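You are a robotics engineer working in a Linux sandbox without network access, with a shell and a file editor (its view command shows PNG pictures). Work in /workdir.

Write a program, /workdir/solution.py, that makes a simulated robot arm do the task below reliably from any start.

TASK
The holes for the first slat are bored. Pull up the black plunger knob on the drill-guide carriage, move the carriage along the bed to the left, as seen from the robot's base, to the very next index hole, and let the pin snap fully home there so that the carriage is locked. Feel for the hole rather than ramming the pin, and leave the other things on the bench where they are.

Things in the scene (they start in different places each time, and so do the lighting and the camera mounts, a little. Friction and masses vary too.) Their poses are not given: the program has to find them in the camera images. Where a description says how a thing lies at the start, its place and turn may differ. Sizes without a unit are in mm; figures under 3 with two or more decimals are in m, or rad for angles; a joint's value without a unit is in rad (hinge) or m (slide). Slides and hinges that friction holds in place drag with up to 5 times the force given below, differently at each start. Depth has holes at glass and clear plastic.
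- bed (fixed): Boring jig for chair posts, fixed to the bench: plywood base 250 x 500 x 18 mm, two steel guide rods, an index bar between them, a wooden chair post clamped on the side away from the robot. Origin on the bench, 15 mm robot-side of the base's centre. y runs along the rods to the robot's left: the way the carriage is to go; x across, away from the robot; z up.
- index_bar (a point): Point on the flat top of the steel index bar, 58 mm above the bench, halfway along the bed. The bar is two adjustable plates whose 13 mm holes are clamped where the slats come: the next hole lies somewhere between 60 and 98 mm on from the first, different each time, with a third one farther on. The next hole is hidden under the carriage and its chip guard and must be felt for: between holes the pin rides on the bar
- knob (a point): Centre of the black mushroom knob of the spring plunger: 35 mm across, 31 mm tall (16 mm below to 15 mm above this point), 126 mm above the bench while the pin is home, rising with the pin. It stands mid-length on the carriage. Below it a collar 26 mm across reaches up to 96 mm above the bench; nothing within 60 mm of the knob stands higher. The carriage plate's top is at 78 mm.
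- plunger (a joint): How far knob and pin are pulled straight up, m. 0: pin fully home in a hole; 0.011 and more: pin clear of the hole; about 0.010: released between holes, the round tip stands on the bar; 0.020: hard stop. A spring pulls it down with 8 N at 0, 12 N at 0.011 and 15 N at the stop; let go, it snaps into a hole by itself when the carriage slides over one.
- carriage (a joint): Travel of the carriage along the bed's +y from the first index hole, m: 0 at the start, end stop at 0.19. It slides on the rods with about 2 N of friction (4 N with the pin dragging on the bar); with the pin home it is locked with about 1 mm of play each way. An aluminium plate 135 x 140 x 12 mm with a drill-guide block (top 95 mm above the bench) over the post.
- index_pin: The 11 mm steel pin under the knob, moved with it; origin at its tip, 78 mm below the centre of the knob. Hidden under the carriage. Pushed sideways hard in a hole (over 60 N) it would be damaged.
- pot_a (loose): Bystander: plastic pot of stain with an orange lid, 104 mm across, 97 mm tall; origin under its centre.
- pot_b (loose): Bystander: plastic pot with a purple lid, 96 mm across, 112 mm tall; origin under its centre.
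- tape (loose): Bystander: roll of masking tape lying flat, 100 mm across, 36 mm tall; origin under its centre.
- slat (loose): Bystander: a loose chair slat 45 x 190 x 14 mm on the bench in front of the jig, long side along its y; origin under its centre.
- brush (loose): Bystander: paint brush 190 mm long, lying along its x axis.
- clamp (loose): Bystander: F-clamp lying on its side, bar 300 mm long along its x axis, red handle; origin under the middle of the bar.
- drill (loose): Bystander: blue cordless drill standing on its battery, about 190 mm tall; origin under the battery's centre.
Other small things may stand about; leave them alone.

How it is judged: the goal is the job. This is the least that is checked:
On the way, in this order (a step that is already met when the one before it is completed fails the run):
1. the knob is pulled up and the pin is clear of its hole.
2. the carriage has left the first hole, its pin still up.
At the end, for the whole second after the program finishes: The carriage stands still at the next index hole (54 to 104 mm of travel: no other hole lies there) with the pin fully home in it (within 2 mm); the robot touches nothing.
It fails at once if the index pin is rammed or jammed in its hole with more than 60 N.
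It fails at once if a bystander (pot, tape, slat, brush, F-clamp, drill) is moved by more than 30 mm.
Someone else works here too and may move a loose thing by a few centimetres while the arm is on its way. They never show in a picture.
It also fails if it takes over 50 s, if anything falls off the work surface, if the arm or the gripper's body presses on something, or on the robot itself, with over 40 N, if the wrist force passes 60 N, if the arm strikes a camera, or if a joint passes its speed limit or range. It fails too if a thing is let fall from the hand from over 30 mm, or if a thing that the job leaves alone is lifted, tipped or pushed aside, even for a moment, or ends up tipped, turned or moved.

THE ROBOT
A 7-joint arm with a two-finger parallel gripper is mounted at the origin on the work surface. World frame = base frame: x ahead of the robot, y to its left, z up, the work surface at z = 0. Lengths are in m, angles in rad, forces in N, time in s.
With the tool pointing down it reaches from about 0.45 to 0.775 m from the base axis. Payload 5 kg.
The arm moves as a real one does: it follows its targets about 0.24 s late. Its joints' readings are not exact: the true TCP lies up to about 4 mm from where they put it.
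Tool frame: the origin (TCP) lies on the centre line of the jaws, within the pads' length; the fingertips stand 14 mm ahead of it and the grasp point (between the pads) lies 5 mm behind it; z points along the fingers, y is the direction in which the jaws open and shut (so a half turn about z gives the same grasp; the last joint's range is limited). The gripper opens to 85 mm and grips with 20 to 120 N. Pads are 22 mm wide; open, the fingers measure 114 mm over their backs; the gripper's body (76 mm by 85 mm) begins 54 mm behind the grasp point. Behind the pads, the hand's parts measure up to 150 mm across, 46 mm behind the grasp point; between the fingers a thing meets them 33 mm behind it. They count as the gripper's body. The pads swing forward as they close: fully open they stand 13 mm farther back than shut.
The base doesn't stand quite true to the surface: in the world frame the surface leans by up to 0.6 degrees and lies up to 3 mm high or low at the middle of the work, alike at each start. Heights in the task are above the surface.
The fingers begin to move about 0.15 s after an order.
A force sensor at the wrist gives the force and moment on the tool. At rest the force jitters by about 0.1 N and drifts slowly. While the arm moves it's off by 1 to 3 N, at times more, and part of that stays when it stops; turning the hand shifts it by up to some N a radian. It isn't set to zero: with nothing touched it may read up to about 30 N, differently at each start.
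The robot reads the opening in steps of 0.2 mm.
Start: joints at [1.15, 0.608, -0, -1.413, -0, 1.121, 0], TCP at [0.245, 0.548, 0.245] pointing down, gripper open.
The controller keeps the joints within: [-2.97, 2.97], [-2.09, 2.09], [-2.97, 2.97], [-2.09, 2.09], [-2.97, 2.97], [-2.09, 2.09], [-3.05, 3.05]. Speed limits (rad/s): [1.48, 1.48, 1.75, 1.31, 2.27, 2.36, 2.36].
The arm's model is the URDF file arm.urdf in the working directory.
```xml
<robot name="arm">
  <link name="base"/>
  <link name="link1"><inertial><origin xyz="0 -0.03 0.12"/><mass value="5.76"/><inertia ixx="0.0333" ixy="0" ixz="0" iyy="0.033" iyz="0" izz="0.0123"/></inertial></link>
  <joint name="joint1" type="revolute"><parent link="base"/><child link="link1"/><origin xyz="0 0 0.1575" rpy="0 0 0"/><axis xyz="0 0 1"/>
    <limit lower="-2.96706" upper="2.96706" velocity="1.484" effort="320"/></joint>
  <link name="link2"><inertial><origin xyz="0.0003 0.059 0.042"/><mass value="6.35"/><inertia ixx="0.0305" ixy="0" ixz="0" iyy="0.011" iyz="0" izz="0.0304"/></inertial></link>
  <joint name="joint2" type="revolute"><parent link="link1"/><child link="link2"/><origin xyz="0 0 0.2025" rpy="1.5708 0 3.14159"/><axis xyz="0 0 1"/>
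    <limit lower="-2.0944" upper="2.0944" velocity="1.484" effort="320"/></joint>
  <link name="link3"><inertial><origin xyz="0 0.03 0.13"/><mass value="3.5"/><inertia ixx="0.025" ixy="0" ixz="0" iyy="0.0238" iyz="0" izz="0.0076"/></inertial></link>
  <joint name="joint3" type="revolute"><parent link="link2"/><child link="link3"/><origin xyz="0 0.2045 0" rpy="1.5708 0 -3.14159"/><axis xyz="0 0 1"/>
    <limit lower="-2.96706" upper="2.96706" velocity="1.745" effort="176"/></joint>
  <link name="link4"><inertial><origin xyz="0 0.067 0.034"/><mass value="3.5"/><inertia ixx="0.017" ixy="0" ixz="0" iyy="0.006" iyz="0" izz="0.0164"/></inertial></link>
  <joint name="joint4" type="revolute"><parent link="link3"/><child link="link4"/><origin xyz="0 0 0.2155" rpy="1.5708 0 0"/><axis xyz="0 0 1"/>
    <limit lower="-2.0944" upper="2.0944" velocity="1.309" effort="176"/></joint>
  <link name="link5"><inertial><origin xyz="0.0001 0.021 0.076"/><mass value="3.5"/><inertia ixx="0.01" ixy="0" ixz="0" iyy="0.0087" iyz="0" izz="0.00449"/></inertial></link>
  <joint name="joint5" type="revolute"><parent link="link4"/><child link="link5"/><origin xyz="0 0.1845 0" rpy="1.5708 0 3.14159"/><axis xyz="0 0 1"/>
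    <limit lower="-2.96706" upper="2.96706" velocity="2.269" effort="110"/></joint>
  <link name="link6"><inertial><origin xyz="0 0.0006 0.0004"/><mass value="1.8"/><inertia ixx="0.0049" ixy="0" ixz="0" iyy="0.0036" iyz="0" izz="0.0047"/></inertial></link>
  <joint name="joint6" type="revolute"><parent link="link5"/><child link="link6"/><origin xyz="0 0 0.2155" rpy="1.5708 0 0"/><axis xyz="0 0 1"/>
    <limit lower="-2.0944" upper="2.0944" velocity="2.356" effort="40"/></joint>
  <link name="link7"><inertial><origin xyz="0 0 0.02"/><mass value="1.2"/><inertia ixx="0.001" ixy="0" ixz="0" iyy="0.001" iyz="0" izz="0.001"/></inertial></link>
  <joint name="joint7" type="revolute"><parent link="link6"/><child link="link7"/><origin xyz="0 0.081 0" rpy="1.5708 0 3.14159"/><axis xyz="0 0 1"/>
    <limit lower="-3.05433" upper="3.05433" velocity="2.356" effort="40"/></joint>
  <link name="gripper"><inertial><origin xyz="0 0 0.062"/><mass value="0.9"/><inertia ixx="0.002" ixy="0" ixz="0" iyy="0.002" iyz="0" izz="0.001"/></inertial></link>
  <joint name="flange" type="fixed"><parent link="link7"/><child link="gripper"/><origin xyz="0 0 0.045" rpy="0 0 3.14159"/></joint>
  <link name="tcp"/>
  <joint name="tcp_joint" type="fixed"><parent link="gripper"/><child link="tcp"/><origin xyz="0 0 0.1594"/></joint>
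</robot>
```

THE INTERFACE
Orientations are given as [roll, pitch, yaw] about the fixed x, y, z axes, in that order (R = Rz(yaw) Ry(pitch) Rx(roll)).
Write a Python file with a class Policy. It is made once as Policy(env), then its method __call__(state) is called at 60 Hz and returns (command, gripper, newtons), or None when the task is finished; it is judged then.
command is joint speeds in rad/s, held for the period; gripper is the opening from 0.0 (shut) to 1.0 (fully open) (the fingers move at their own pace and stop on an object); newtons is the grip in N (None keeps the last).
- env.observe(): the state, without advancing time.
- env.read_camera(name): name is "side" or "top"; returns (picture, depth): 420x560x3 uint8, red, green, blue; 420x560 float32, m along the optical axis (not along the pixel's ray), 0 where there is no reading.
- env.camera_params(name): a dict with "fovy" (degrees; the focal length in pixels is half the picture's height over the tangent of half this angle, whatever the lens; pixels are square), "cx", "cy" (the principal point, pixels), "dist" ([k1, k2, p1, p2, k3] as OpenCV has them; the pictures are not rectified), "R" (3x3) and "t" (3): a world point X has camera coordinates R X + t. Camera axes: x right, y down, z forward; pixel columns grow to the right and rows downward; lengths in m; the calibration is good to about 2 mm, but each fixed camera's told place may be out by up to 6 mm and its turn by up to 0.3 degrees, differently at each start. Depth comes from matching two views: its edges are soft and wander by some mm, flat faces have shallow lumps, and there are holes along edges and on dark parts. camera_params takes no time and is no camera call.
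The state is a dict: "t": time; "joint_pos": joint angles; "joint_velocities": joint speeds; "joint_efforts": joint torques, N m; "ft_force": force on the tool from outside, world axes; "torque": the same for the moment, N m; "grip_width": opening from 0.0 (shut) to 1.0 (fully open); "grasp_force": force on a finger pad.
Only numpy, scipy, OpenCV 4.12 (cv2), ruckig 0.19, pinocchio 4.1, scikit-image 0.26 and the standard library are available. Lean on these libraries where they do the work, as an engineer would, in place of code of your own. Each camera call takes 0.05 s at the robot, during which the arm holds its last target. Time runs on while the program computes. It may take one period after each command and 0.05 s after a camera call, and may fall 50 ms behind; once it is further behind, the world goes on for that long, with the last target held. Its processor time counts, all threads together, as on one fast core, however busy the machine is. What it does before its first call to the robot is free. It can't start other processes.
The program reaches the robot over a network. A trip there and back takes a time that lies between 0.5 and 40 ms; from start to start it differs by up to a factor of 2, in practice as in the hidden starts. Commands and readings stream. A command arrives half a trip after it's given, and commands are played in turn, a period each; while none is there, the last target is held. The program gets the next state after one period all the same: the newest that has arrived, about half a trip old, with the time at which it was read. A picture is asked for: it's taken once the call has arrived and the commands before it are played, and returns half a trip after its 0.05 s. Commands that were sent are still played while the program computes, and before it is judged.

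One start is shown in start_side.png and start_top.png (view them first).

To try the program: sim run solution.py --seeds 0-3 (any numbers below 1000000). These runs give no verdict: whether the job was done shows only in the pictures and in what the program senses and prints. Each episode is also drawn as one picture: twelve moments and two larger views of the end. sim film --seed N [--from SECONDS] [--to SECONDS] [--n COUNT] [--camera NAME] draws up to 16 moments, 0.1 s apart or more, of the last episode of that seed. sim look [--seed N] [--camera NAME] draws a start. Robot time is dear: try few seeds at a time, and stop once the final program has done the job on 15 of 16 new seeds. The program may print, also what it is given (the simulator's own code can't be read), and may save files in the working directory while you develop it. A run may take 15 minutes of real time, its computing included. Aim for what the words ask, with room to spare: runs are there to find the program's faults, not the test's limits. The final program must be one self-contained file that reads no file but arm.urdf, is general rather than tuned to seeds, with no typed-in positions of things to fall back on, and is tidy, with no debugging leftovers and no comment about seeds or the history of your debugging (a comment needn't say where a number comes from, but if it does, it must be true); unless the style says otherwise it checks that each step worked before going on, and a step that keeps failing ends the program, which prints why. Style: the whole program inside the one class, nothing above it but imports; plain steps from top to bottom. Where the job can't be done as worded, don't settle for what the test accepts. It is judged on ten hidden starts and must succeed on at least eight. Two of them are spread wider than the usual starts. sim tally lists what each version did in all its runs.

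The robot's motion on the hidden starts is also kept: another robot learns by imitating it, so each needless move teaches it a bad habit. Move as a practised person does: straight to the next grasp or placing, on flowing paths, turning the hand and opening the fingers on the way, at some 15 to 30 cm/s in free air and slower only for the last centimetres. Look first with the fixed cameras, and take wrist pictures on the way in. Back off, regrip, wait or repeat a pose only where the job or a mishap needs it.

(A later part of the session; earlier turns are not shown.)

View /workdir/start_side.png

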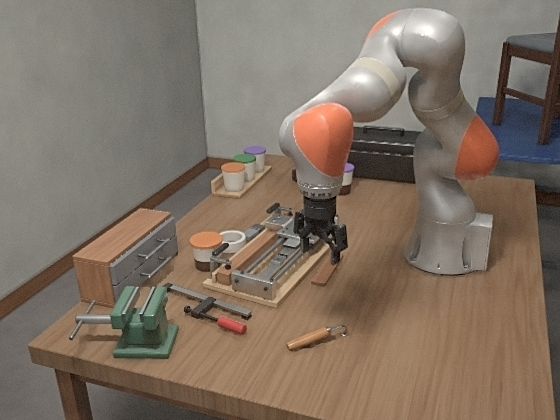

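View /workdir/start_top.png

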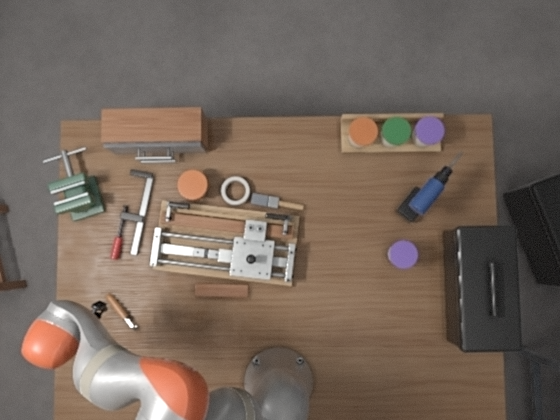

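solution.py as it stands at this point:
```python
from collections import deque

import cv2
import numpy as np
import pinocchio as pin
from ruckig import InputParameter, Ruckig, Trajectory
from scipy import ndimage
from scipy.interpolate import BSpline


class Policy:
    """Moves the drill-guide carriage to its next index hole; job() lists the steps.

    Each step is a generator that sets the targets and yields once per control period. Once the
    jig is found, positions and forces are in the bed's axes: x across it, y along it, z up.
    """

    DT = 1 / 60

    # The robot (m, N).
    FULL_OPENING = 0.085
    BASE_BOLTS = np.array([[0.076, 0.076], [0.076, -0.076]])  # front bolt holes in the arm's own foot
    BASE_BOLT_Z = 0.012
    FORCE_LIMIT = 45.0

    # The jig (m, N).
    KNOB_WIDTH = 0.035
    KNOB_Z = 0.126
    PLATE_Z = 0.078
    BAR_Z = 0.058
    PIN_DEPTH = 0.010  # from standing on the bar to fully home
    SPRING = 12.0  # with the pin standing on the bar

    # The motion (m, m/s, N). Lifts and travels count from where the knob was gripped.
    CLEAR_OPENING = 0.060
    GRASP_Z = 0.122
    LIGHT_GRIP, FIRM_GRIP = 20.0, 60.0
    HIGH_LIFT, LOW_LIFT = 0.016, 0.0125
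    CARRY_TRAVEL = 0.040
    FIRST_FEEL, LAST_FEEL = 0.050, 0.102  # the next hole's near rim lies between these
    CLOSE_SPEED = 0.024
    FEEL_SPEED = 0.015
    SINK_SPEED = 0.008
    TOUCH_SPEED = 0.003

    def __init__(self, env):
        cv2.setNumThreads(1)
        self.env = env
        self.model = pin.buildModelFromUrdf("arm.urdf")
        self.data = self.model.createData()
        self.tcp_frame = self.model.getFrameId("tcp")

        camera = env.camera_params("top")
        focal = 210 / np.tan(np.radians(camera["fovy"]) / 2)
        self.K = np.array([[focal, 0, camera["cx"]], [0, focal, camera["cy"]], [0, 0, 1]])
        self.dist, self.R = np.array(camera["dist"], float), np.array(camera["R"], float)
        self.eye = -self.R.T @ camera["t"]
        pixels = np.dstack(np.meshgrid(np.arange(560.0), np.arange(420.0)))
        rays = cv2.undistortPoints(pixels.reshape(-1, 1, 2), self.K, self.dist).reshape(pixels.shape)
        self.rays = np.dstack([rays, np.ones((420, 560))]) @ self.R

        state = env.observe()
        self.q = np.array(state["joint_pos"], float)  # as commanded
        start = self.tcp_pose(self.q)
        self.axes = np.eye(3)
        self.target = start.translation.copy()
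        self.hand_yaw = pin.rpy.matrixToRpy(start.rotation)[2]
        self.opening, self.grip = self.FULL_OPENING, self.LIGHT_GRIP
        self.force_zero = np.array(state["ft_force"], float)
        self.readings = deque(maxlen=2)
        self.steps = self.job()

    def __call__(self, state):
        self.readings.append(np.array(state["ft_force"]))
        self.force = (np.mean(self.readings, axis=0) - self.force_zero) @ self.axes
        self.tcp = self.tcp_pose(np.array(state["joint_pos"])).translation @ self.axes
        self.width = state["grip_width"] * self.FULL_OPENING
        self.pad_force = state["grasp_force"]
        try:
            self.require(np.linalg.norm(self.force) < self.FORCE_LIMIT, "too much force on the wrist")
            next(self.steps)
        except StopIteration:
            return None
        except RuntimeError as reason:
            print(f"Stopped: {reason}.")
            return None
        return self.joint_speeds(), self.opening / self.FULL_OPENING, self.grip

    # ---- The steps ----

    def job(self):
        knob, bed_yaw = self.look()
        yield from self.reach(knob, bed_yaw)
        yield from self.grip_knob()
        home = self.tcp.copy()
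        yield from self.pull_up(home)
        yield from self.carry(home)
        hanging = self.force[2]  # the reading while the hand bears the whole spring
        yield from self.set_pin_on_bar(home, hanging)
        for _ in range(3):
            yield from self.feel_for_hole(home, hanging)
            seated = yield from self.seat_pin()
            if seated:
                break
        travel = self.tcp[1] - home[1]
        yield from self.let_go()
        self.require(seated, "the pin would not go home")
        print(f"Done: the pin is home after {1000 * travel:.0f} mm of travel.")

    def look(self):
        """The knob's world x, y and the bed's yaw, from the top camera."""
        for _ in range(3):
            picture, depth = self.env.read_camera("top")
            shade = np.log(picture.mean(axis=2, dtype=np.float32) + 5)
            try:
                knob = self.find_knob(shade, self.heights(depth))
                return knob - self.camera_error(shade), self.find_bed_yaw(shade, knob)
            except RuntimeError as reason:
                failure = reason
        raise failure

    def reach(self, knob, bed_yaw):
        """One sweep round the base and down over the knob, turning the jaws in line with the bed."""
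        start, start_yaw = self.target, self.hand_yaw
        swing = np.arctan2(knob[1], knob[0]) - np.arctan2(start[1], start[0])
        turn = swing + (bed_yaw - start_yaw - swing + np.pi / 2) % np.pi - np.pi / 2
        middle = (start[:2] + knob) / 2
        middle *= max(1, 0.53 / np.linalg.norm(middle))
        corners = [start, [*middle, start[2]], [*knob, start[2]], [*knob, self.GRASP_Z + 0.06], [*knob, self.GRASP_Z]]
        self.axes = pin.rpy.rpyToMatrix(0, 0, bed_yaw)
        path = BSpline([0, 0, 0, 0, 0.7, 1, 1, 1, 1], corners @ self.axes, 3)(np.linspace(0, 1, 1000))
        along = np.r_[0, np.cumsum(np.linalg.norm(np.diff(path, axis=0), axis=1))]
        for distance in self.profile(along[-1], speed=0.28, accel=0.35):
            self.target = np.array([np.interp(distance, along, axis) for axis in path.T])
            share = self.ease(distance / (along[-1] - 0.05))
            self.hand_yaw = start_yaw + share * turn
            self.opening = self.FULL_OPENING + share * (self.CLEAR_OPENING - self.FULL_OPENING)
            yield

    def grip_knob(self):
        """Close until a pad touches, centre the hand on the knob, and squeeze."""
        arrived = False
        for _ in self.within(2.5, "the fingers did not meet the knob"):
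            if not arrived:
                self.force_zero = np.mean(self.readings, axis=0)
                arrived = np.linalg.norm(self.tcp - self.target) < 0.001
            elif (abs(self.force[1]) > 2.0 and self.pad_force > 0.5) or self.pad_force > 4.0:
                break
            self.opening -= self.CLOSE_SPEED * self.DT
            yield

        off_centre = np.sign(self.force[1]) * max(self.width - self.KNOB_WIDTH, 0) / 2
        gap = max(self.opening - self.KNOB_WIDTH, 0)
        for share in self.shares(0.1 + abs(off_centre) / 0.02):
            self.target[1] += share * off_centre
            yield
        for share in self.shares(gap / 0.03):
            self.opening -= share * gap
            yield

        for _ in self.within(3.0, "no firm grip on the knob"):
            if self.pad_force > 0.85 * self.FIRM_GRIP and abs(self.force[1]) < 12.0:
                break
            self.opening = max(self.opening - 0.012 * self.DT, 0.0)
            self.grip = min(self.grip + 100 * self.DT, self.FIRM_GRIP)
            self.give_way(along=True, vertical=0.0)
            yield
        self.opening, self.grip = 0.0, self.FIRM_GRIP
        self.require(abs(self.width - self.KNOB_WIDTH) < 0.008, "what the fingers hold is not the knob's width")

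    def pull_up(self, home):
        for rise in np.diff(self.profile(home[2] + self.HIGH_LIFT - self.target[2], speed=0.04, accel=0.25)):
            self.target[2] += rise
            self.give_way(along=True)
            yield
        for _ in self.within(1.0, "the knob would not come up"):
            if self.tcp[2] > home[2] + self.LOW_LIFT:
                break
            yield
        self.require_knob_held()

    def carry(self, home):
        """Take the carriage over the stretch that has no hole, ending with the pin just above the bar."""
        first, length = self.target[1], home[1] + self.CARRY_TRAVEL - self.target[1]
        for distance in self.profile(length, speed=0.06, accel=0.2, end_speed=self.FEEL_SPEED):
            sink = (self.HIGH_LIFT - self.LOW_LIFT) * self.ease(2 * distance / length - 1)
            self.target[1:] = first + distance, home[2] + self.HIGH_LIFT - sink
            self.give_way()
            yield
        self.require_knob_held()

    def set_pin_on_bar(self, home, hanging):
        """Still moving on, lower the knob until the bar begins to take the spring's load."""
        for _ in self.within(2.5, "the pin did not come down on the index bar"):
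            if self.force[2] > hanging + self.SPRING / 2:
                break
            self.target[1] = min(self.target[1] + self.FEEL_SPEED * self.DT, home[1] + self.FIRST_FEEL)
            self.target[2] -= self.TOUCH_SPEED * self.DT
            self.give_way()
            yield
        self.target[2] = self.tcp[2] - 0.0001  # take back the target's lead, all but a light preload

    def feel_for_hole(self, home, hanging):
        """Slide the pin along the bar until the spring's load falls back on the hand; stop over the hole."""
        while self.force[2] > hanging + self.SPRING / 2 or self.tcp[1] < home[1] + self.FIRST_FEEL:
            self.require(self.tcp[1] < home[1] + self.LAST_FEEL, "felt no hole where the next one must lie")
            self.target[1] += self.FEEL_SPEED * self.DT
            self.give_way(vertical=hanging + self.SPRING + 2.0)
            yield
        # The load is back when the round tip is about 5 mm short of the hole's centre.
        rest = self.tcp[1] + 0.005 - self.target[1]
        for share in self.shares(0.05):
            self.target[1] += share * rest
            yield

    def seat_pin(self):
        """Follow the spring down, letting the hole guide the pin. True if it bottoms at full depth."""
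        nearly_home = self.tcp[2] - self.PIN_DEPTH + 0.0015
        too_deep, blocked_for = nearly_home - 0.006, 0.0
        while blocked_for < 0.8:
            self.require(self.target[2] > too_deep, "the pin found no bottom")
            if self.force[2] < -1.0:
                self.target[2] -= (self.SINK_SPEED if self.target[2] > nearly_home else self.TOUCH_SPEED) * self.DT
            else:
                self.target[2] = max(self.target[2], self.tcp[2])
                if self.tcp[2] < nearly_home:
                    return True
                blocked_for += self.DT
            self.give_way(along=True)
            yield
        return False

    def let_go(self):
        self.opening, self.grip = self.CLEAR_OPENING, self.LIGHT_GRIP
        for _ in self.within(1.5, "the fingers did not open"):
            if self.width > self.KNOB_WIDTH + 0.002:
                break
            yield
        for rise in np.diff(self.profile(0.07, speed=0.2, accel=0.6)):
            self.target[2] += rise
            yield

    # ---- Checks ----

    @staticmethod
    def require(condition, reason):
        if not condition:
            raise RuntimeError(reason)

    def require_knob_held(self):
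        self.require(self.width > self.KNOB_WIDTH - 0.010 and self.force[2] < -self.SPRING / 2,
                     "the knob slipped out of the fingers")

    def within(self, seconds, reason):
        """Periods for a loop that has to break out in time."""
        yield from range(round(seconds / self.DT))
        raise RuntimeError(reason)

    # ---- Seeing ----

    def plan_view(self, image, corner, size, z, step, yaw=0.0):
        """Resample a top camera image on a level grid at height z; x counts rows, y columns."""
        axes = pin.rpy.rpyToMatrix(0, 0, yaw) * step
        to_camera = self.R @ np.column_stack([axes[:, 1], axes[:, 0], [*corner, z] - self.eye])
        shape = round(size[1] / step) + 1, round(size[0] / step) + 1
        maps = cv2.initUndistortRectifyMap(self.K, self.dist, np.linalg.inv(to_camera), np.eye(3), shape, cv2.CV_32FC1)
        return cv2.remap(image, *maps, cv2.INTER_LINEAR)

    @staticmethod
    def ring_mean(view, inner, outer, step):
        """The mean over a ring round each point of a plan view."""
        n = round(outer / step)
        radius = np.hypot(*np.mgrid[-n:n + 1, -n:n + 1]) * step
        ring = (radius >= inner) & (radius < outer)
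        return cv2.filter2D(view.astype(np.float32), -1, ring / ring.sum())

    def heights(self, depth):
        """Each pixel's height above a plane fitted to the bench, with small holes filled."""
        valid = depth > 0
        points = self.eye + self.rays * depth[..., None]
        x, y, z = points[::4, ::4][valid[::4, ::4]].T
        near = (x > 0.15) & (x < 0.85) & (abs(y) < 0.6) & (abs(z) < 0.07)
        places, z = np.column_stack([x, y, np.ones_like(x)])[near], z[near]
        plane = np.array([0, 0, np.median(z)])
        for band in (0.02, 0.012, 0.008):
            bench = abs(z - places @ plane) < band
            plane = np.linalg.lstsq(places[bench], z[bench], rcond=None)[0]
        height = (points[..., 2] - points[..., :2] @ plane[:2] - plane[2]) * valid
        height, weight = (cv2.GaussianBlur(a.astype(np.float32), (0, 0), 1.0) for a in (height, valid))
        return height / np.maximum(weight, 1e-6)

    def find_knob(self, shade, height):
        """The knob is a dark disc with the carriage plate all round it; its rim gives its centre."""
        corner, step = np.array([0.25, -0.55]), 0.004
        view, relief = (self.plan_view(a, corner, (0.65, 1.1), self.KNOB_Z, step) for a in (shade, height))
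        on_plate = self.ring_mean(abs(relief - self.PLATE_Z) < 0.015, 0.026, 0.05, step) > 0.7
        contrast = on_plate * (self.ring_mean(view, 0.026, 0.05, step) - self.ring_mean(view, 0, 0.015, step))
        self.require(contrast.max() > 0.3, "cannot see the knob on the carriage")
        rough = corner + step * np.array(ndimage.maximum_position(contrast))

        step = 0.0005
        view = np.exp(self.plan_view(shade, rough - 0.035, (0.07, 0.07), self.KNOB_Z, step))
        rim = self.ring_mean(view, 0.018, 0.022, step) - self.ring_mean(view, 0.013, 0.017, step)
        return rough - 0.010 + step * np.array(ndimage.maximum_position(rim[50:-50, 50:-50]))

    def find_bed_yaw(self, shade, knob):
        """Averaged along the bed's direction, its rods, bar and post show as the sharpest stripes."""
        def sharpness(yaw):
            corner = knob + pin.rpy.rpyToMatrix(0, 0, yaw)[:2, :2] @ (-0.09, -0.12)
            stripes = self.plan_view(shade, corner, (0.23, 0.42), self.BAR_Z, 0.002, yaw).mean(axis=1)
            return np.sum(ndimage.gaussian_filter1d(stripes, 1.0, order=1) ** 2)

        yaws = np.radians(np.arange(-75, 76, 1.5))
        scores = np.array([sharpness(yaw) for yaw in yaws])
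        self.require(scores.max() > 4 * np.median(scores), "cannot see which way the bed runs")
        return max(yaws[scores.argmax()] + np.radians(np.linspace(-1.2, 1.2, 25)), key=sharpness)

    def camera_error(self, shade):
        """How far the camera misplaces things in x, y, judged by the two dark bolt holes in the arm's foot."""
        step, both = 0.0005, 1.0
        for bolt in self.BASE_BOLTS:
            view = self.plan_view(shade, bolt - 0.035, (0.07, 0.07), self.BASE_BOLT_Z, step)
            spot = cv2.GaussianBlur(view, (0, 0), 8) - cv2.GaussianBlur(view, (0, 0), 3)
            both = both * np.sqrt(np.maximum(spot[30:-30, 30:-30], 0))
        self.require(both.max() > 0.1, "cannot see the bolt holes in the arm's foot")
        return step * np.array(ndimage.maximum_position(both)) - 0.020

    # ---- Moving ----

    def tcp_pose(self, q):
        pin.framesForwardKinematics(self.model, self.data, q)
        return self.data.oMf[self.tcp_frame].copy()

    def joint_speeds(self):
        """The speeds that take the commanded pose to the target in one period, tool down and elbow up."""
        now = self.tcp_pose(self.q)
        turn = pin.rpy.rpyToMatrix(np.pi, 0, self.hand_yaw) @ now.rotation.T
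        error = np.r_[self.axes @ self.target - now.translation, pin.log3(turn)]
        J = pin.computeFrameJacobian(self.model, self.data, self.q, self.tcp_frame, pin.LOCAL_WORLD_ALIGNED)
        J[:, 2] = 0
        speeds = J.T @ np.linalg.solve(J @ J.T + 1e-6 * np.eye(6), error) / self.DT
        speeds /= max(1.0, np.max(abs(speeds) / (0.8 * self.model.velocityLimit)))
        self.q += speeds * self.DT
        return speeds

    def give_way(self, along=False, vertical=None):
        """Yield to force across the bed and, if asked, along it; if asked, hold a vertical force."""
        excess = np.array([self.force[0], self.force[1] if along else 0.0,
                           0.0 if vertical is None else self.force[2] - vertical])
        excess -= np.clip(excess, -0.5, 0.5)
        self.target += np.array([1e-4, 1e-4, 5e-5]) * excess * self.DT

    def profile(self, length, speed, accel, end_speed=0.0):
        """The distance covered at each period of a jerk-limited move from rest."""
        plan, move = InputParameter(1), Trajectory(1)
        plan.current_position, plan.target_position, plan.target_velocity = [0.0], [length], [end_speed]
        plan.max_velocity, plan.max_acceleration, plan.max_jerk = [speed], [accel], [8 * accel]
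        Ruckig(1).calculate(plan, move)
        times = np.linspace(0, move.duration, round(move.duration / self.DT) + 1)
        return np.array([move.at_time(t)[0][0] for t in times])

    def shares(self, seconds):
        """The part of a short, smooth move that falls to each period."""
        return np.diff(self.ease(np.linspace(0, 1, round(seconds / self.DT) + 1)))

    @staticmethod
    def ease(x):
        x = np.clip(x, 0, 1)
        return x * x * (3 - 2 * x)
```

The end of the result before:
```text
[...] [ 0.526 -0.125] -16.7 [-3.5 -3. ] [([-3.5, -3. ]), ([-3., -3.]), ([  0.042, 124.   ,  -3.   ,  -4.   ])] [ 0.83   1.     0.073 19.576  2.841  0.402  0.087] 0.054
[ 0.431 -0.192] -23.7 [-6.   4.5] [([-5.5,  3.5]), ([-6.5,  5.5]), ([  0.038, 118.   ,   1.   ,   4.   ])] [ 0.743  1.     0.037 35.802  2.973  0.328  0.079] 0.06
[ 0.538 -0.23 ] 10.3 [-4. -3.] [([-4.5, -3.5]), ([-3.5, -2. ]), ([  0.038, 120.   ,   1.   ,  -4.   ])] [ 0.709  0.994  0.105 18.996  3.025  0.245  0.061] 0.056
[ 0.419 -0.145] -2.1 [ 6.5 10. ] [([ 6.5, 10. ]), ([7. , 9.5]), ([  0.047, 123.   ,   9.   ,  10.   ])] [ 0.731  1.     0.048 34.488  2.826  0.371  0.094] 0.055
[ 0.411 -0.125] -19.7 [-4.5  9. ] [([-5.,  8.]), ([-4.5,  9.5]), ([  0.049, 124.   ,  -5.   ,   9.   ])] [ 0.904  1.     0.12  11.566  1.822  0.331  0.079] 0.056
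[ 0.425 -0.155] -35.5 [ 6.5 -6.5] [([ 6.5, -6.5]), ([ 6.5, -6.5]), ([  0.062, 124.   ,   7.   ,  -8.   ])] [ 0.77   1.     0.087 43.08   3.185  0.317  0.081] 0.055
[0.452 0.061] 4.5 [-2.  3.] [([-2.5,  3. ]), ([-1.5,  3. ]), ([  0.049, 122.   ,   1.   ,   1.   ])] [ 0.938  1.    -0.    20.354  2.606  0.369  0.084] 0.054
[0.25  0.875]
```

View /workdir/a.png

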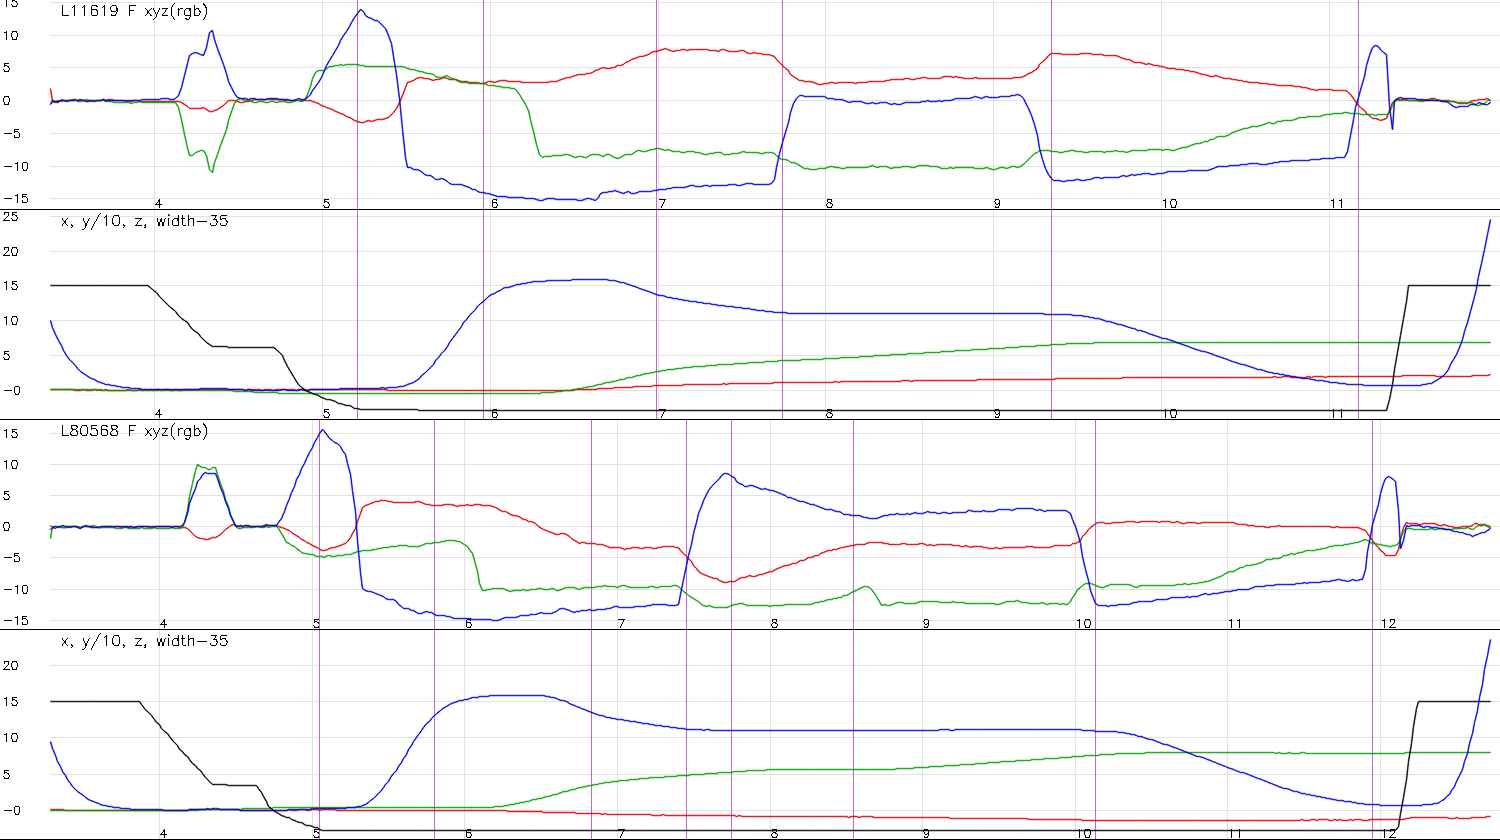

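```bash
cd /workdir; python3 - <<'E'
s=open('solution.py').read()
s=s.replace("    FORCE_LIMIT = 45.0\n","""    WRIST_TO_TCP = 0.285
    NEAREST_WRIST = 0.43  # from the base axis; much nearer, and the elbow meets its limit
    FORCE_LIMIT = 45.0
""")
s=s.replace("        self.hand_yaw = pin.rpy.matrixToRpy(start.rotation)[2]\n","        self.hand_yaw, self.hand_lean = pin.rpy.matrixToRpy(start.rotation)[2], 0.0\n")
s=s.replace("""        start, start_yaw = self.target, self.hand_yaw
""","""        start, start_yaw = self.target, self.hand_yaw
        self.axes = pin.rpy.rpyToMatrix(0, 0, bed_yaw)
""").replace("""        self.axes = pin.rpy.rpyToMatrix(0, 0, bed_yaw)
        path =""","        path =")
s=s.replace("""        middle = (start[:2] + knob) / 2
""","""
        # Where the carriage runs close to the base, lean the hand about the jaws' axis to keep the wrist out.
        x, y = knob @ self.axes[:2, :2]
        nearest_y = np.clip(0.0, y, y + self.LAST_FEEL)
        wrist_x = np.sqrt(max(self.NEAREST_WRIST ** 2 - nearest_y ** 2, x ** 2))
        lean = np.arcsin(min((wrist_x - x) / self.WRIST_TO_TCP, 0.4))

        middle = (start[:2] + knob) / 2
""")
s=s.replace("            self.hand_yaw = start_yaw + share * turn\n","            self.hand_yaw, self.hand_lean = start_yaw + share * turn, share * lean\n")
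s=s.replace("""        turn = pin.rpy.rpyToMatrix(np.pi, 0, self.hand_yaw) @ now.rotation.T
        error = np.r_[self.axes @ self.target - now.translation, pin.log3(turn)]""","""        wanted = pin.exp3(self.hand_lean * self.axes[:, 1]) @ pin.rpy.rpyToMatrix(np.pi, 0, self.hand_yaw)
        error = np.r_[self.axes @ self.target - now.translation, pin.log3(wanted @ now.rotation.T)]""")
s=s.replace("in one period, tool down and elbow up.","in one period.").replace("J[:, 2] = 0\n","J[:, 2] = 0  # joint 3 stays put, which keeps the elbow up\n")
open('solution.py','w').write(s)
open('f1.py','w').write(s.replace("NEAREST_WRIST = 0.43","NEAREST_WRIST = 0.49")+open('wrap.txt').read())
E
cat > kin.py <<'E'
import pickle,numpy as np
from solution import Policy
np.set_printoptions(precision=2,suppress=True,linewidth=200)
d=pickle.load(open('data/s0.pkl','rb'))
class E:
    def camera_params(s,n): return d[n+'_p']
    def observe(s): return d['state']
for k in ((.38,-.1),(.4,-.28),(.39,.12),(.68,-.25),(.68,.12)):
  for y in (-50,0,45):
    p=Policy(E()); Q=[];V=[];X=[]
    for _ in p.reach(np.array(k),np.radians(y)):
        V.append(p.joint_speeds()/p.model.velocityLimit);Q.append(p.q.copy());X.append(p.tcp_pose(p.q).translation)
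    for i in range(100):
        p.target[1]+=.001;p.joint_speeds();Q.append(p.q.copy())
    X=np.array(X);r=np.linalg.norm(X[:,:2]-k,axis=1)
    print(k,y,'lean %.0f'%np.degrees(p.hand_lean),abs(np.array(Q)).max(0),'v%.2f'%abs(np.array(V)).max(),'off@150 %.1f'%(1e3*r[X[:,2]<.15].max()),'z@100mm %.0f'%(1e3*X[r>.1,2].min()))
E
python3 kin.py; sim run f1.py --seeds 33
```

```text
(0.38, -0.1) -50 lean 9 [1.15 0.61 0.   2.03 0.14 1.12 0.63] v0.47 off@150 0.2 z@100mm 228
(0.38, -0.1) 0 lean 10 [1.15 0.61 0.   2.03 0.06 1.12 0.19] v0.43 off@150 0.2 z@100mm 228
(0.38, -0.1) 45 lean 24 [1.15 0.61 0.   2.14 0.37 1.22 0.61] v0.36 off@150 0.2 z@100mm 228
(0.4, -0.28) -50 lean 0 [1.15 0.63 0.   1.95 0.   1.12 0.45] v0.44 off@150 0.2 z@100mm 226
(0.4, -0.28) 0 lean 0 [1.15 0.61 0.   2.01 0.   1.12 0.61] v0.44 off@150 0.2 z@100mm 226
(0.4, -0.28) 45 lean 24 [1.15 0.67 0.   2.04 0.5  1.19 0.91] v0.35 off@150 0.2 z@100mm 226
(0.39, 0.12) -50 lean 10 [1.15 0.64 0.   2.03 0.24 1.12 1.  ] v0.45 off@150 0.1 z@100mm 234
(0.39, 0.12) 0 lean 5 [1.15 0.61 0.   2.03 0.06 1.12 0.45] v0.40 off@150 0.1 z@100mm 234
(0.39, 0.12) 45 lean 12 [1.15 0.61 0.   2.03 0.12 1.12 0.36] v0.35 off@150 0.1 z@100mm 234
(0.68, -0.25) -50 lean 0 [1.15 1.21 0.   1.75 0.   1.31 0.63] v0.57 off@150 0.2 z@100mm 227
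(0.68, -0.25) 0 lean 0 [1.15 1.03 0.   1.75 0.   1.25 0.35] v0.57 off@150 0.2 z@100mm 227
(0.68, -0.25) 45 lean 0 [1.15 1.03 0.   1.75 0.   1.25 1.14] v0.57 off@150 0.2 z@100mm 227
(0.68, 0.12) -50 lean 0 [1.15 1.2  0.   1.54 0.   1.31 1.11] v0.41 off@150 0.1 z@100mm 232
(0.68, 0.12) 0 lean 0 [1.15 1.01 0.   1.54 0.   1.19 0.31] v0.41 off@150 0.1 z@100mm 232
(0.68, 0.12) 45 lean 0 [1.15 0.95 0.   1.54 0.   1.19 0.61] v0.41 off@150 0.1 z@100mm 232
seed 33: ran (14.1 s)
  peaks (forces smoothed over 0.04 s; joint_speed as a share of its limit): {'wrist_N': 17.3, 'joint_speed': 0.38}
  printed:
    knob [ 0.548 -0.066] yaw -23.1 cam [-1.5  1.5]
    Done: the pin is home after 81 mm of travel.
    L21205
    reac 3.7s F[2 2 2] | grip 1.6s F[ 3  7 12] | pull 0.8s F[ 4  5 14] | carr 1.0s F[ 4  8 15] | set_ 0.6s F[ 2  8 14] | feel 2.2s F[ 3 11 12] | seat 1.8s F[ 4  7 13] | let_ 1.0s F[4 4 6] | 
    centre [ 0.  -0.5  0.3] [-0.1 -0.1 12.4] [ 0.  44.5 11. ] [ 0.  77.9 10.8] [ 0.2 81.2  0.7] w 32.1
seed 33 drawn, picture: /workdir/pics/film_33_33.png
1 run
```

```bash
cd /workdir; sed -i 's/NEAREST_WRIST = 0.49/NEAREST_WRIST = 0.52/' f1.py; sim run f1.py --seeds 6; sim run solution.py --seeds 100-107
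```

```text
seed 6: ran (13.33 s)
  peaks (forces smoothed over 0.04 s; joint_speed as a share of its limit): {'wrist_N': 17.69, 'joint_speed': 0.41}
  printed:
    knob [ 0.458 -0.007] yaw -14.7 cam [-0.5 -6.5]
    Done: the pin is home after 72 mm of travel.
    L83108
    reac 3.4s F[3 5 2] | grip 1.8s F[ 2 10 11] | pull 0.8s F[ 2  6 14] | carr 1.0s F[ 3  9 15] | set_ 0.7s F[ 3  9 13] | feel 1.5s F[ 2 11 11] | seat 1.8s F[ 3  9 13] | let_ 1.0s F[1 3 6] | 
    centre [ 0.1 -2.5  0.2] [-0.   0.1 12.4] [ 0.2 45.7 11. ] [ 0.3 68.6 10.7] [ 0.4 71.9  0.6] w 32.2
seed 6 drawn, picture: /workdir/pics/film_34_6.png
1 run
seed 100: ran (13.75 s, 0.05 s of it while the program computed)
  peaks (forces smoothed over 0.04 s; joint_speed as a share of its limit): {'wrist_N': 16.09, 'joint_speed': 0.41}
  printed:
    Done: the pin is home after 81 mm of travel.
seed 101: ran (13.57 s, 0.06 s of it while the program computed)
  peaks (forces smoothed over 0.04 s; joint_speed as a share of its limit): {'wrist_N': 19.02, 'joint_speed': 0.39}
  printed:
    Done: the pin is home after 67 mm of travel.
seed 102: ran (14.12 s, 0.06 s of it while the program computed)
  peaks (forces smoothed over 0.04 s; joint_speed as a share of its limit): {'wrist_N': 16.04, 'joint_speed': 0.39}
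  printed:
    Done: the pin is home after 79 mm of travel.
seed 103: ran (14.52 s, 0.07 s of it while the program computed)
  peaks (forces smoothed over 0.04 s; joint_speed as a share of its limit): {'wrist_N': 18.68, 'joint_speed': 0.38}
  printed:
    Done: the pin is home after 87 mm of travel.
seed 104: ran (13.33 s)
  peaks (forces smoothed over 0.04 s; joint_speed as a share of its limit): {'wrist_N': 16.78, 'joint_speed': 0.42}
  printed:
    Done: the pin is home after 71 mm of travel.
seed 105: ran (14.47 s)
  peaks (forces smoothed over 0.04 s; joint_speed as a share of its limit): {'wrist_N': 17.48, 'joint_speed': 0.38}
  printed:
    Done: the pin is home after 85 mm of travel.
seed 106: ran (14.15 s, 0.06 s of it while the program computed)
  peaks (forces smoothed over 0.04 s; joint_speed as a share of its limit): {'wrist_N': 18.49, 'joint_speed': 0.42}
  printed:
    Done: the pin is home after 80 mm of travel.
seed 107: ran (15.2 s, 0.05 s of it while the program computed)
  peaks (forces smoothed over 0.04 s; joint_speed as a share of its limit): {'wrist_N': 16.31, 'joint_speed': 0.39}
  printed:
    Done: the pin is home after 93 mm of travel.
seed 100 drawn, picture: /workdir/pics/film_42_100.png
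seed 101 drawn, picture: /workdir/pics/film_42_101.png
seed 102 drawn, picture: /workdir/pics/film_42_102.png
seed 103 drawn, picture: /workdir/pics/film_42_103.png
seed 104 drawn, picture: /workdir/pics/film_42_104.png
seed 105 drawn, picture: /workdir/pics/film_42_105.png
seed 106 drawn, picture: /workdir/pics/film_42_106.png
seed 107 drawn, picture: /workdir/pics/film_42_107.png
8 run
```

```bash
cd /workdir; sim run solution.py --seeds 108-115 | grep -v drawn; sim tally; sed -n 1,225p solution.py
```

View /workdir/pics/film_42_107.png

```text
seed 108: ran (14.52 s, 0.07 s of it while the program computed)
  peaks (forces smoothed over 0.04 s; joint_speed as a share of its limit): {'wrist_N': 17.8, 'joint_speed': 0.42}
  printed:
    Done: the pin is home after 91 mm of travel.
seed 109: ran (14.42 s, 0.05 s of it while the program computed)
  peaks (forces smoothed over 0.04 s; joint_speed as a share of its limit): {'wrist_N': 15.93, 'joint_speed': 0.38}
  printed:
    Done: the pin is home after 84 mm of travel.
seed 110: ran (13.86 s, 0.06 s of it while the program computed)
  peaks (forces smoothed over 0.04 s; joint_speed as a share of its limit): {'wrist_N': 17.99, 'joint_speed': 0.4}
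  printed:
    Done: the pin is home after 73 mm of travel.
seed 111: ran (15.42 s, 0.05 s of it while the program computed)
  peaks (forces smoothed over 0.04 s; joint_speed as a share of its limit): {'wrist_N': 16.47, 'joint_speed': 0.42}
  printed:
    Done: the pin is home after 93 mm of travel.
seed 112: ran (13.3 s)
  peaks (forces smoothed over 0.04 s; joint_speed as a share of its limit): {'wrist_N': 16.68, 'joint_speed': 0.38}
  printed:
    Done: the pin is home after 74 mm of travel.
seed 113: ran (13.07 s)
  peaks (forces smoothed over 0.04 s; joint_speed as a share of its limit): {'wrist_N': 18.34, 'joint_speed': 0.45}
  printed:
    Done: the pin is home after 63 mm of travel.
seed 114: ran (14.11 s, 0.06 s of it while the program computed)
  peaks (forces smoothed over 0.04 s; joint_speed as a share of its limit): {'wrist_N': 18.34, 'joint_speed': 0.39}
  printed:
    Done: the pin is home after 75 mm of travel.
seed 115: ran (14.14 s, 0.06 s of it while the program computed)
  peaks (forces smoothed over 0.04 s; joint_speed as a share of its limit): {'wrist_N': 19.04, 'joint_speed': 0.42}
  printed:
    Done: the pin is home after 83 mm of travel.
8 run
version 1, cap.py: 8 runs, on seeds 0-7; peak wrist force 0 N, highest fall 0 mm, largest shift of a thing to be left alone 0 mm
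version 2, exp.py: 1 runs, on seeds 0; peak wrist force 36 N, highest fall 0 mm, largest shift of a thing to be left alone 0 mm
version 3, exp2.py: 1 runs, on seeds 0; peak wrist force 28 N, highest fall 0 mm, largest shift of a thing to be left alone 0 mm
version 4, dbg.py: 4 runs, on seeds 1-4; peak wrist force 19 N, highest fall 0 mm, largest shift of a thing to be left alone 0 mm
version 5, f1.py: 1 runs, on seeds 5; peak wrist force 18 N, highest fall 0 mm, largest shift of a thing to be left alone 0 mm
version 6, f2.py: 1 runs, on seeds 7; peak wrist force 18 N, highest fall 0 mm, largest shift of a thing to be left alone 0 mm
version 7, cap.py: 16 runs, on seeds 20-35; peak wrist force 0 N, highest fall 0 mm, largest shift of a thing to be left alone 0 mm
version 8, f1.py: 1 runs, on seeds 33; peak wrist force 17 N, highest fall 0 mm, largest shift of a thing to be left alone 0 mm
version 9, f1.py: 1 runs, on seeds 6; peak wrist force 18 N, highest fall 0 mm, largest shift of a thing to be left alone 0 mm
version 10, solution.py as it stands: 16 runs, on seeds 100-115; peak wrist force 19 N, highest fall 0 mm, largest shift of a thing to be left alone 0 mm
from collections import deque

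import cv2
import numpy as np
import pinocchio as pin
from ruckig import InputParameter, Ruckig, Trajectory
from scipy import ndimage
from scipy.interpolate import BSpline


class Policy:
    """Moves the drill-guide carriage to its next index hole; job() lists the steps.

    Each step is a generator that sets the targets and yields once per control period. Once the
    jig is found, positions and forces are in the bed's axes: x across it, y along it, z up.
    """

    DT = 1 / 60

    # The robot (m, N).
    FULL_OPENING = 0.085
    BASE_BOLTS = np.array([[0.076, 0.076], [0.076, -0.076]])  # front bolt holes in the arm's own foot
    BASE_BOLT_Z = 0.012
    WRIST_TO_TCP = 0.285
    NEAREST_WRIST = 0.43  # from the base axis; much nearer, and the elbow meets its limit
    FORCE_LIMIT = 45.0

    # The jig (m, N).
    KNOB_WIDTH = 0.035
    KNOB_Z = 0.126
    PLATE_Z = 0.078
    BAR_Z = 0.058
    PIN_DEPTH = 0.010  # from standing on the bar to fully home
    SPRING = 12.0  # with the pin standing on the bar

    # The motion (m, m/s, N). Lifts and travels count from where the knob was gripped.
    CLEAR_OPENING = 0.060
    GRASP_Z = 0.122
    LIGHT_GRIP, FIRM_GRIP = 20.0, 60.0
    HIGH_LIFT, LOW_LIFT = 0.016, 0.0125
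    CARRY_TRAVEL = 0.040
    FIRST_FEEL, LAST_FEEL = 0.050, 0.102  # the next hole's near rim lies between these
    CLOSE_SPEED = 0.024
    FEEL_SPEED = 0.015
    SINK_SPEED = 0.008
    TOUCH_SPEED = 0.003

    def __init__(self, env):
        cv2.setNumThreads(1)
        self.env = env
        self.model = pin.buildModelFromUrdf("arm.urdf")
        self.data = self.model.createData()
        self.tcp_frame = self.model.getFrameId("tcp")

        camera = env.camera_params("top")
        focal = 210 / np.tan(np.radians(camera["fovy"]) / 2)
        self.K = np.array([[focal, 0, camera["cx"]], [0, focal, camera["cy"]], [0, 0, 1]])
        self.dist, self.R = np.array(camera["dist"], float), np.array(camera["R"], float)
        self.eye = -self.R.T @ camera["t"]
        pixels = np.dstack(np.meshgrid(np.arange(560.0), np.arange(420.0)))
        rays = cv2.undistortPoints(pixels.reshape(-1, 1, 2), self.K, self.dist).reshape(pixels.shape)
        self.rays = np.dstack([rays, np.ones((420, 560))]) @ self.R

        state = env.observe()
        self.q = np.array(state["joint_pos"], float)  # as commanded
        start = self.tcp_pose(self.q)
        self.axes = np.eye(3)
        self.target = start.translation.copy()
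        self.hand_yaw, self.hand_lean = pin.rpy.matrixToRpy(start.rotation)[2], 0.0
        self.opening, self.grip = self.FULL_OPENING, self.LIGHT_GRIP
        self.force_zero = np.array(state["ft_force"], float)
        self.readings = deque(maxlen=2)
        self.steps = self.job()

    def __call__(self, state):
        self.readings.append(np.array(state["ft_force"]))
        self.force = (np.mean(self.readings, axis=0) - self.force_zero) @ self.axes
        self.tcp = self.tcp_pose(np.array(state["joint_pos"])).translation @ self.axes
        self.width = state["grip_width"] * self.FULL_OPENING
        self.pad_force = state["grasp_force"]
        try:
            self.require(np.linalg.norm(self.force) < self.FORCE_LIMIT, "too much force on the wrist")
            next(self.steps)
        except StopIteration:
            return None
        except RuntimeError as reason:
            print(f"Stopped: {reason}.")
            return None
        return self.joint_speeds(), self.opening / self.FULL_OPENING, self.grip

    # ---- The steps ----

    def job(self):
        knob, bed_yaw = self.look()
        yield from self.reach(knob, bed_yaw)
        yield from self.grip_knob()
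        home = self.tcp.copy()
        yield from self.pull_up(home)
        yield from self.carry(home)
        hanging = self.force[2]  # the reading while the hand bears the whole spring
        yield from self.set_pin_on_bar(home, hanging)
        for _ in range(3):
            yield from self.feel_for_hole(home, hanging)
            seated = yield from self.seat_pin()
            if seated:
                break
        travel = self.tcp[1] - home[1]
        yield from self.let_go()
        self.require(seated, "the pin would not go home")
        print(f"Done: the pin is home after {1000 * travel:.0f} mm of travel.")

    def look(self):
        """The knob's world x, y and the bed's yaw, from the top camera."""
        for _ in range(3):
            picture, depth = self.env.read_camera("top")
            shade = np.log(picture.mean(axis=2, dtype=np.float32) + 5)
            try:
                knob = self.find_knob(shade, self.heights(depth))
                return knob - self.camera_error(shade), self.find_bed_yaw(shade, knob)
            except RuntimeError as reason:
                failure = reason
        raise failure

    def reach(self, knob, bed_yaw):
        """One sweep round the base and down over the knob, turning the jaws in line with the bed."""
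        start, start_yaw = self.target, self.hand_yaw
        self.axes = pin.rpy.rpyToMatrix(0, 0, bed_yaw)
        swing = np.arctan2(knob[1], knob[0]) - np.arctan2(start[1], start[0])
        turn = swing + (bed_yaw - start_yaw - swing + np.pi / 2) % np.pi - np.pi / 2

        # Where the carriage runs close to the base, lean the hand about the jaws' axis to keep the wrist out.
        x, y = knob @ self.axes[:2, :2]
        nearest_y = np.clip(0.0, y, y + self.LAST_FEEL)
        wrist_x = np.sqrt(max(self.NEAREST_WRIST ** 2 - nearest_y ** 2, x ** 2))
        lean = np.arcsin(min((wrist_x - x) / self.WRIST_TO_TCP, 0.4))

        middle = (start[:2] + knob) / 2
        middle *= max(1, 0.53 / np.linalg.norm(middle))
        corners = [start, [*middle, start[2]], [*knob, start[2]], [*knob, self.GRASP_Z + 0.06], [*knob, self.GRASP_Z]]
        path = BSpline([0, 0, 0, 0, 0.7, 1, 1, 1, 1], corners @ self.axes, 3)(np.linspace(0, 1, 1000))
        along = np.r_[0, np.cumsum(np.linalg.norm(np.diff(path, axis=0), axis=1))]
        for distance in self.profile(along[-1], speed=0.28, accel=0.35):
            self.target = np.array([np.interp(distance, along, axis) for axis in path.T])
            share = self.ease(distance / (along[-1] - 0.05))
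            self.hand_yaw, self.hand_lean = start_yaw + share * turn, share * lean
            self.opening = self.FULL_OPENING + share * (self.CLEAR_OPENING - self.FULL_OPENING)
            yield

    def grip_knob(self):
        """Close until a pad touches, centre the hand on the knob, and squeeze."""
        arrived = False
        for _ in self.within(2.5, "the fingers did not meet the knob"):
            if not arrived:
                self.force_zero = np.mean(self.readings, axis=0)
                arrived = np.linalg.norm(self.tcp - self.target) < 0.001
            elif (abs(self.force[1]) > 2.0 and self.pad_force > 0.5) or self.pad_force > 4.0:
                break
            self.opening -= self.CLOSE_SPEED * self.DT
            yield

        off_centre = np.sign(self.force[1]) * max(self.width - self.KNOB_WIDTH, 0) / 2
        gap = max(self.opening - self.KNOB_WIDTH, 0)
        for share in self.shares(0.1 + abs(off_centre) / 0.02):
            self.target[1] += share * off_centre
            yield
        for share in self.shares(gap / 0.03):
            self.opening -= share * gap
            yield

        for _ in self.within(3.0, "no firm grip on the knob"):
            if self.pad_force > 0.85 * self.FIRM_GRIP and abs(self.force[1]) < 12.0:
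                break
            self.opening = max(self.opening - 0.012 * self.DT, 0.0)
            self.grip = min(self.grip + 100 * self.DT, self.FIRM_GRIP)
            self.give_way(along=True, vertical=0.0)
            yield
        self.opening, self.grip = 0.0, self.FIRM_GRIP
        self.require(abs(self.width - self.KNOB_WIDTH) < 0.008, "what the fingers hold is not the knob's width")

    def pull_up(self, home):
        for rise in np.diff(self.profile(home[2] + self.HIGH_LIFT - self.target[2], speed=0.04, accel=0.25)):
            self.target[2] += rise
            self.give_way(along=True)
            yield
        for _ in self.within(1.0, "the knob would not come up"):
            if self.tcp[2] > home[2] + self.LOW_LIFT:
                break
            yield
        self.require_knob_held()

    def carry(self, home):
        """Take the carriage over the stretch that has no hole, ending with the pin just above the bar."""
        first, length = self.target[1], home[1] + self.CARRY_TRAVEL - self.target[1]
        for distance in self.profile(length, speed=0.06, accel=0.2, end_speed=self.FEEL_SPEED):
            sink = (self.HIGH_LIFT - self.LOW_LIFT) * self.ease(2 * distance / length - 1)
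            self.target[1:] = first + distance, home[2] + self.HIGH_LIFT - sink
            self.give_way()
            yield
        self.require_knob_held()

    def set_pin_on_bar(self, home, hanging):
        """Still moving on, lower the knob until the bar begins to take the spring's load."""
        for _ in self.within(2.5, "the pin did not come down on the index bar"):
            if self.force[2] > hanging + self.SPRING / 2:
                break
            self.target[1] = min(self.target[1] + self.FEEL_SPEED * self.DT, home[1] + self.FIRST_FEEL)
            self.target[2] -= self.TOUCH_SPEED * self.DT
            self.give_way()
            yield
        self.target[2] = self.tcp[2] - 0.0001  # take back the target's lead, all but a light preload

    def feel_for_hole(self, home, hanging):
        """Slide the pin along the bar until the spring's load falls back on the hand; stop over the hole."""
        while self.force[2] > hanging + self.SPRING / 2 or self.tcp[1] < home[1] + self.FIRST_FEEL:
            self.require(self.tcp[1] < home[1] + self.LAST_FEEL, "felt no hole where the next one must lie")
            self.target[1] += self.FEEL_SPEED * self.DT
            self.give_way(vertical=hanging + self.SPRING + 2.0)
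            yield
        # The load is back when the round tip is about 5 mm short of the hole's centre.
        rest = self.tcp[1] + 0.005 - self.target[1]
        for share in self.shares(0.05):
            self.target[1] += share * rest
            yield

    def seat_pin(self):
```

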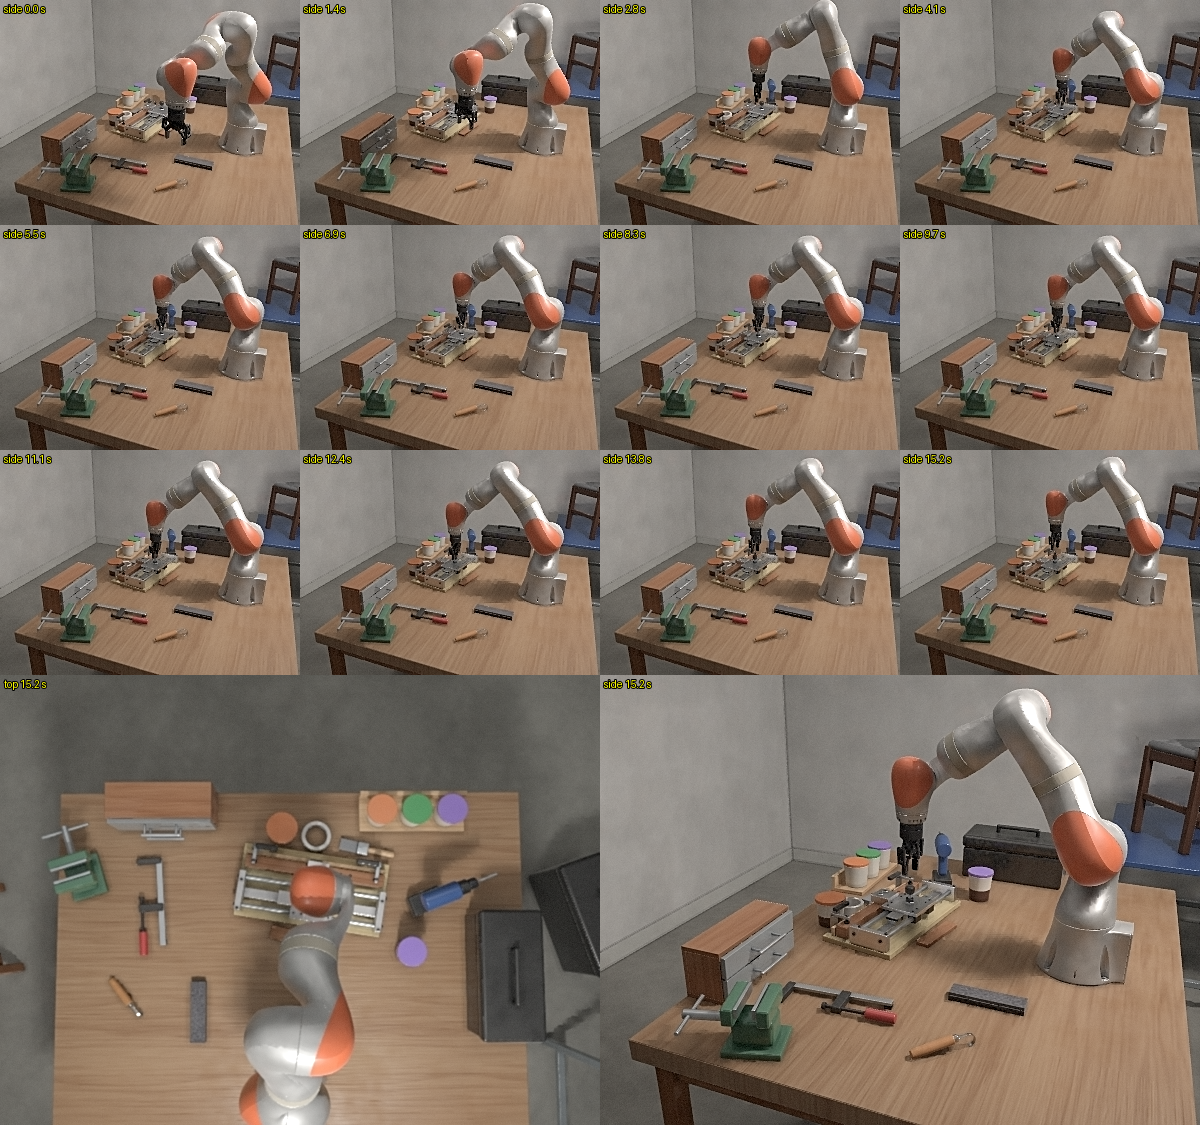

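```bash
cd /workdir; rm -rf cap.py v.py v2.py t.py t2.py exp.py exp2.py percep_dbg.py pl.py dbg.py f1.py f2.py kin.py wrap.txt out.txt a.png b.png data __pycache__; ls
```

```text
arm.urdf
pics
solution.py
start_side.png
start_top.png
```

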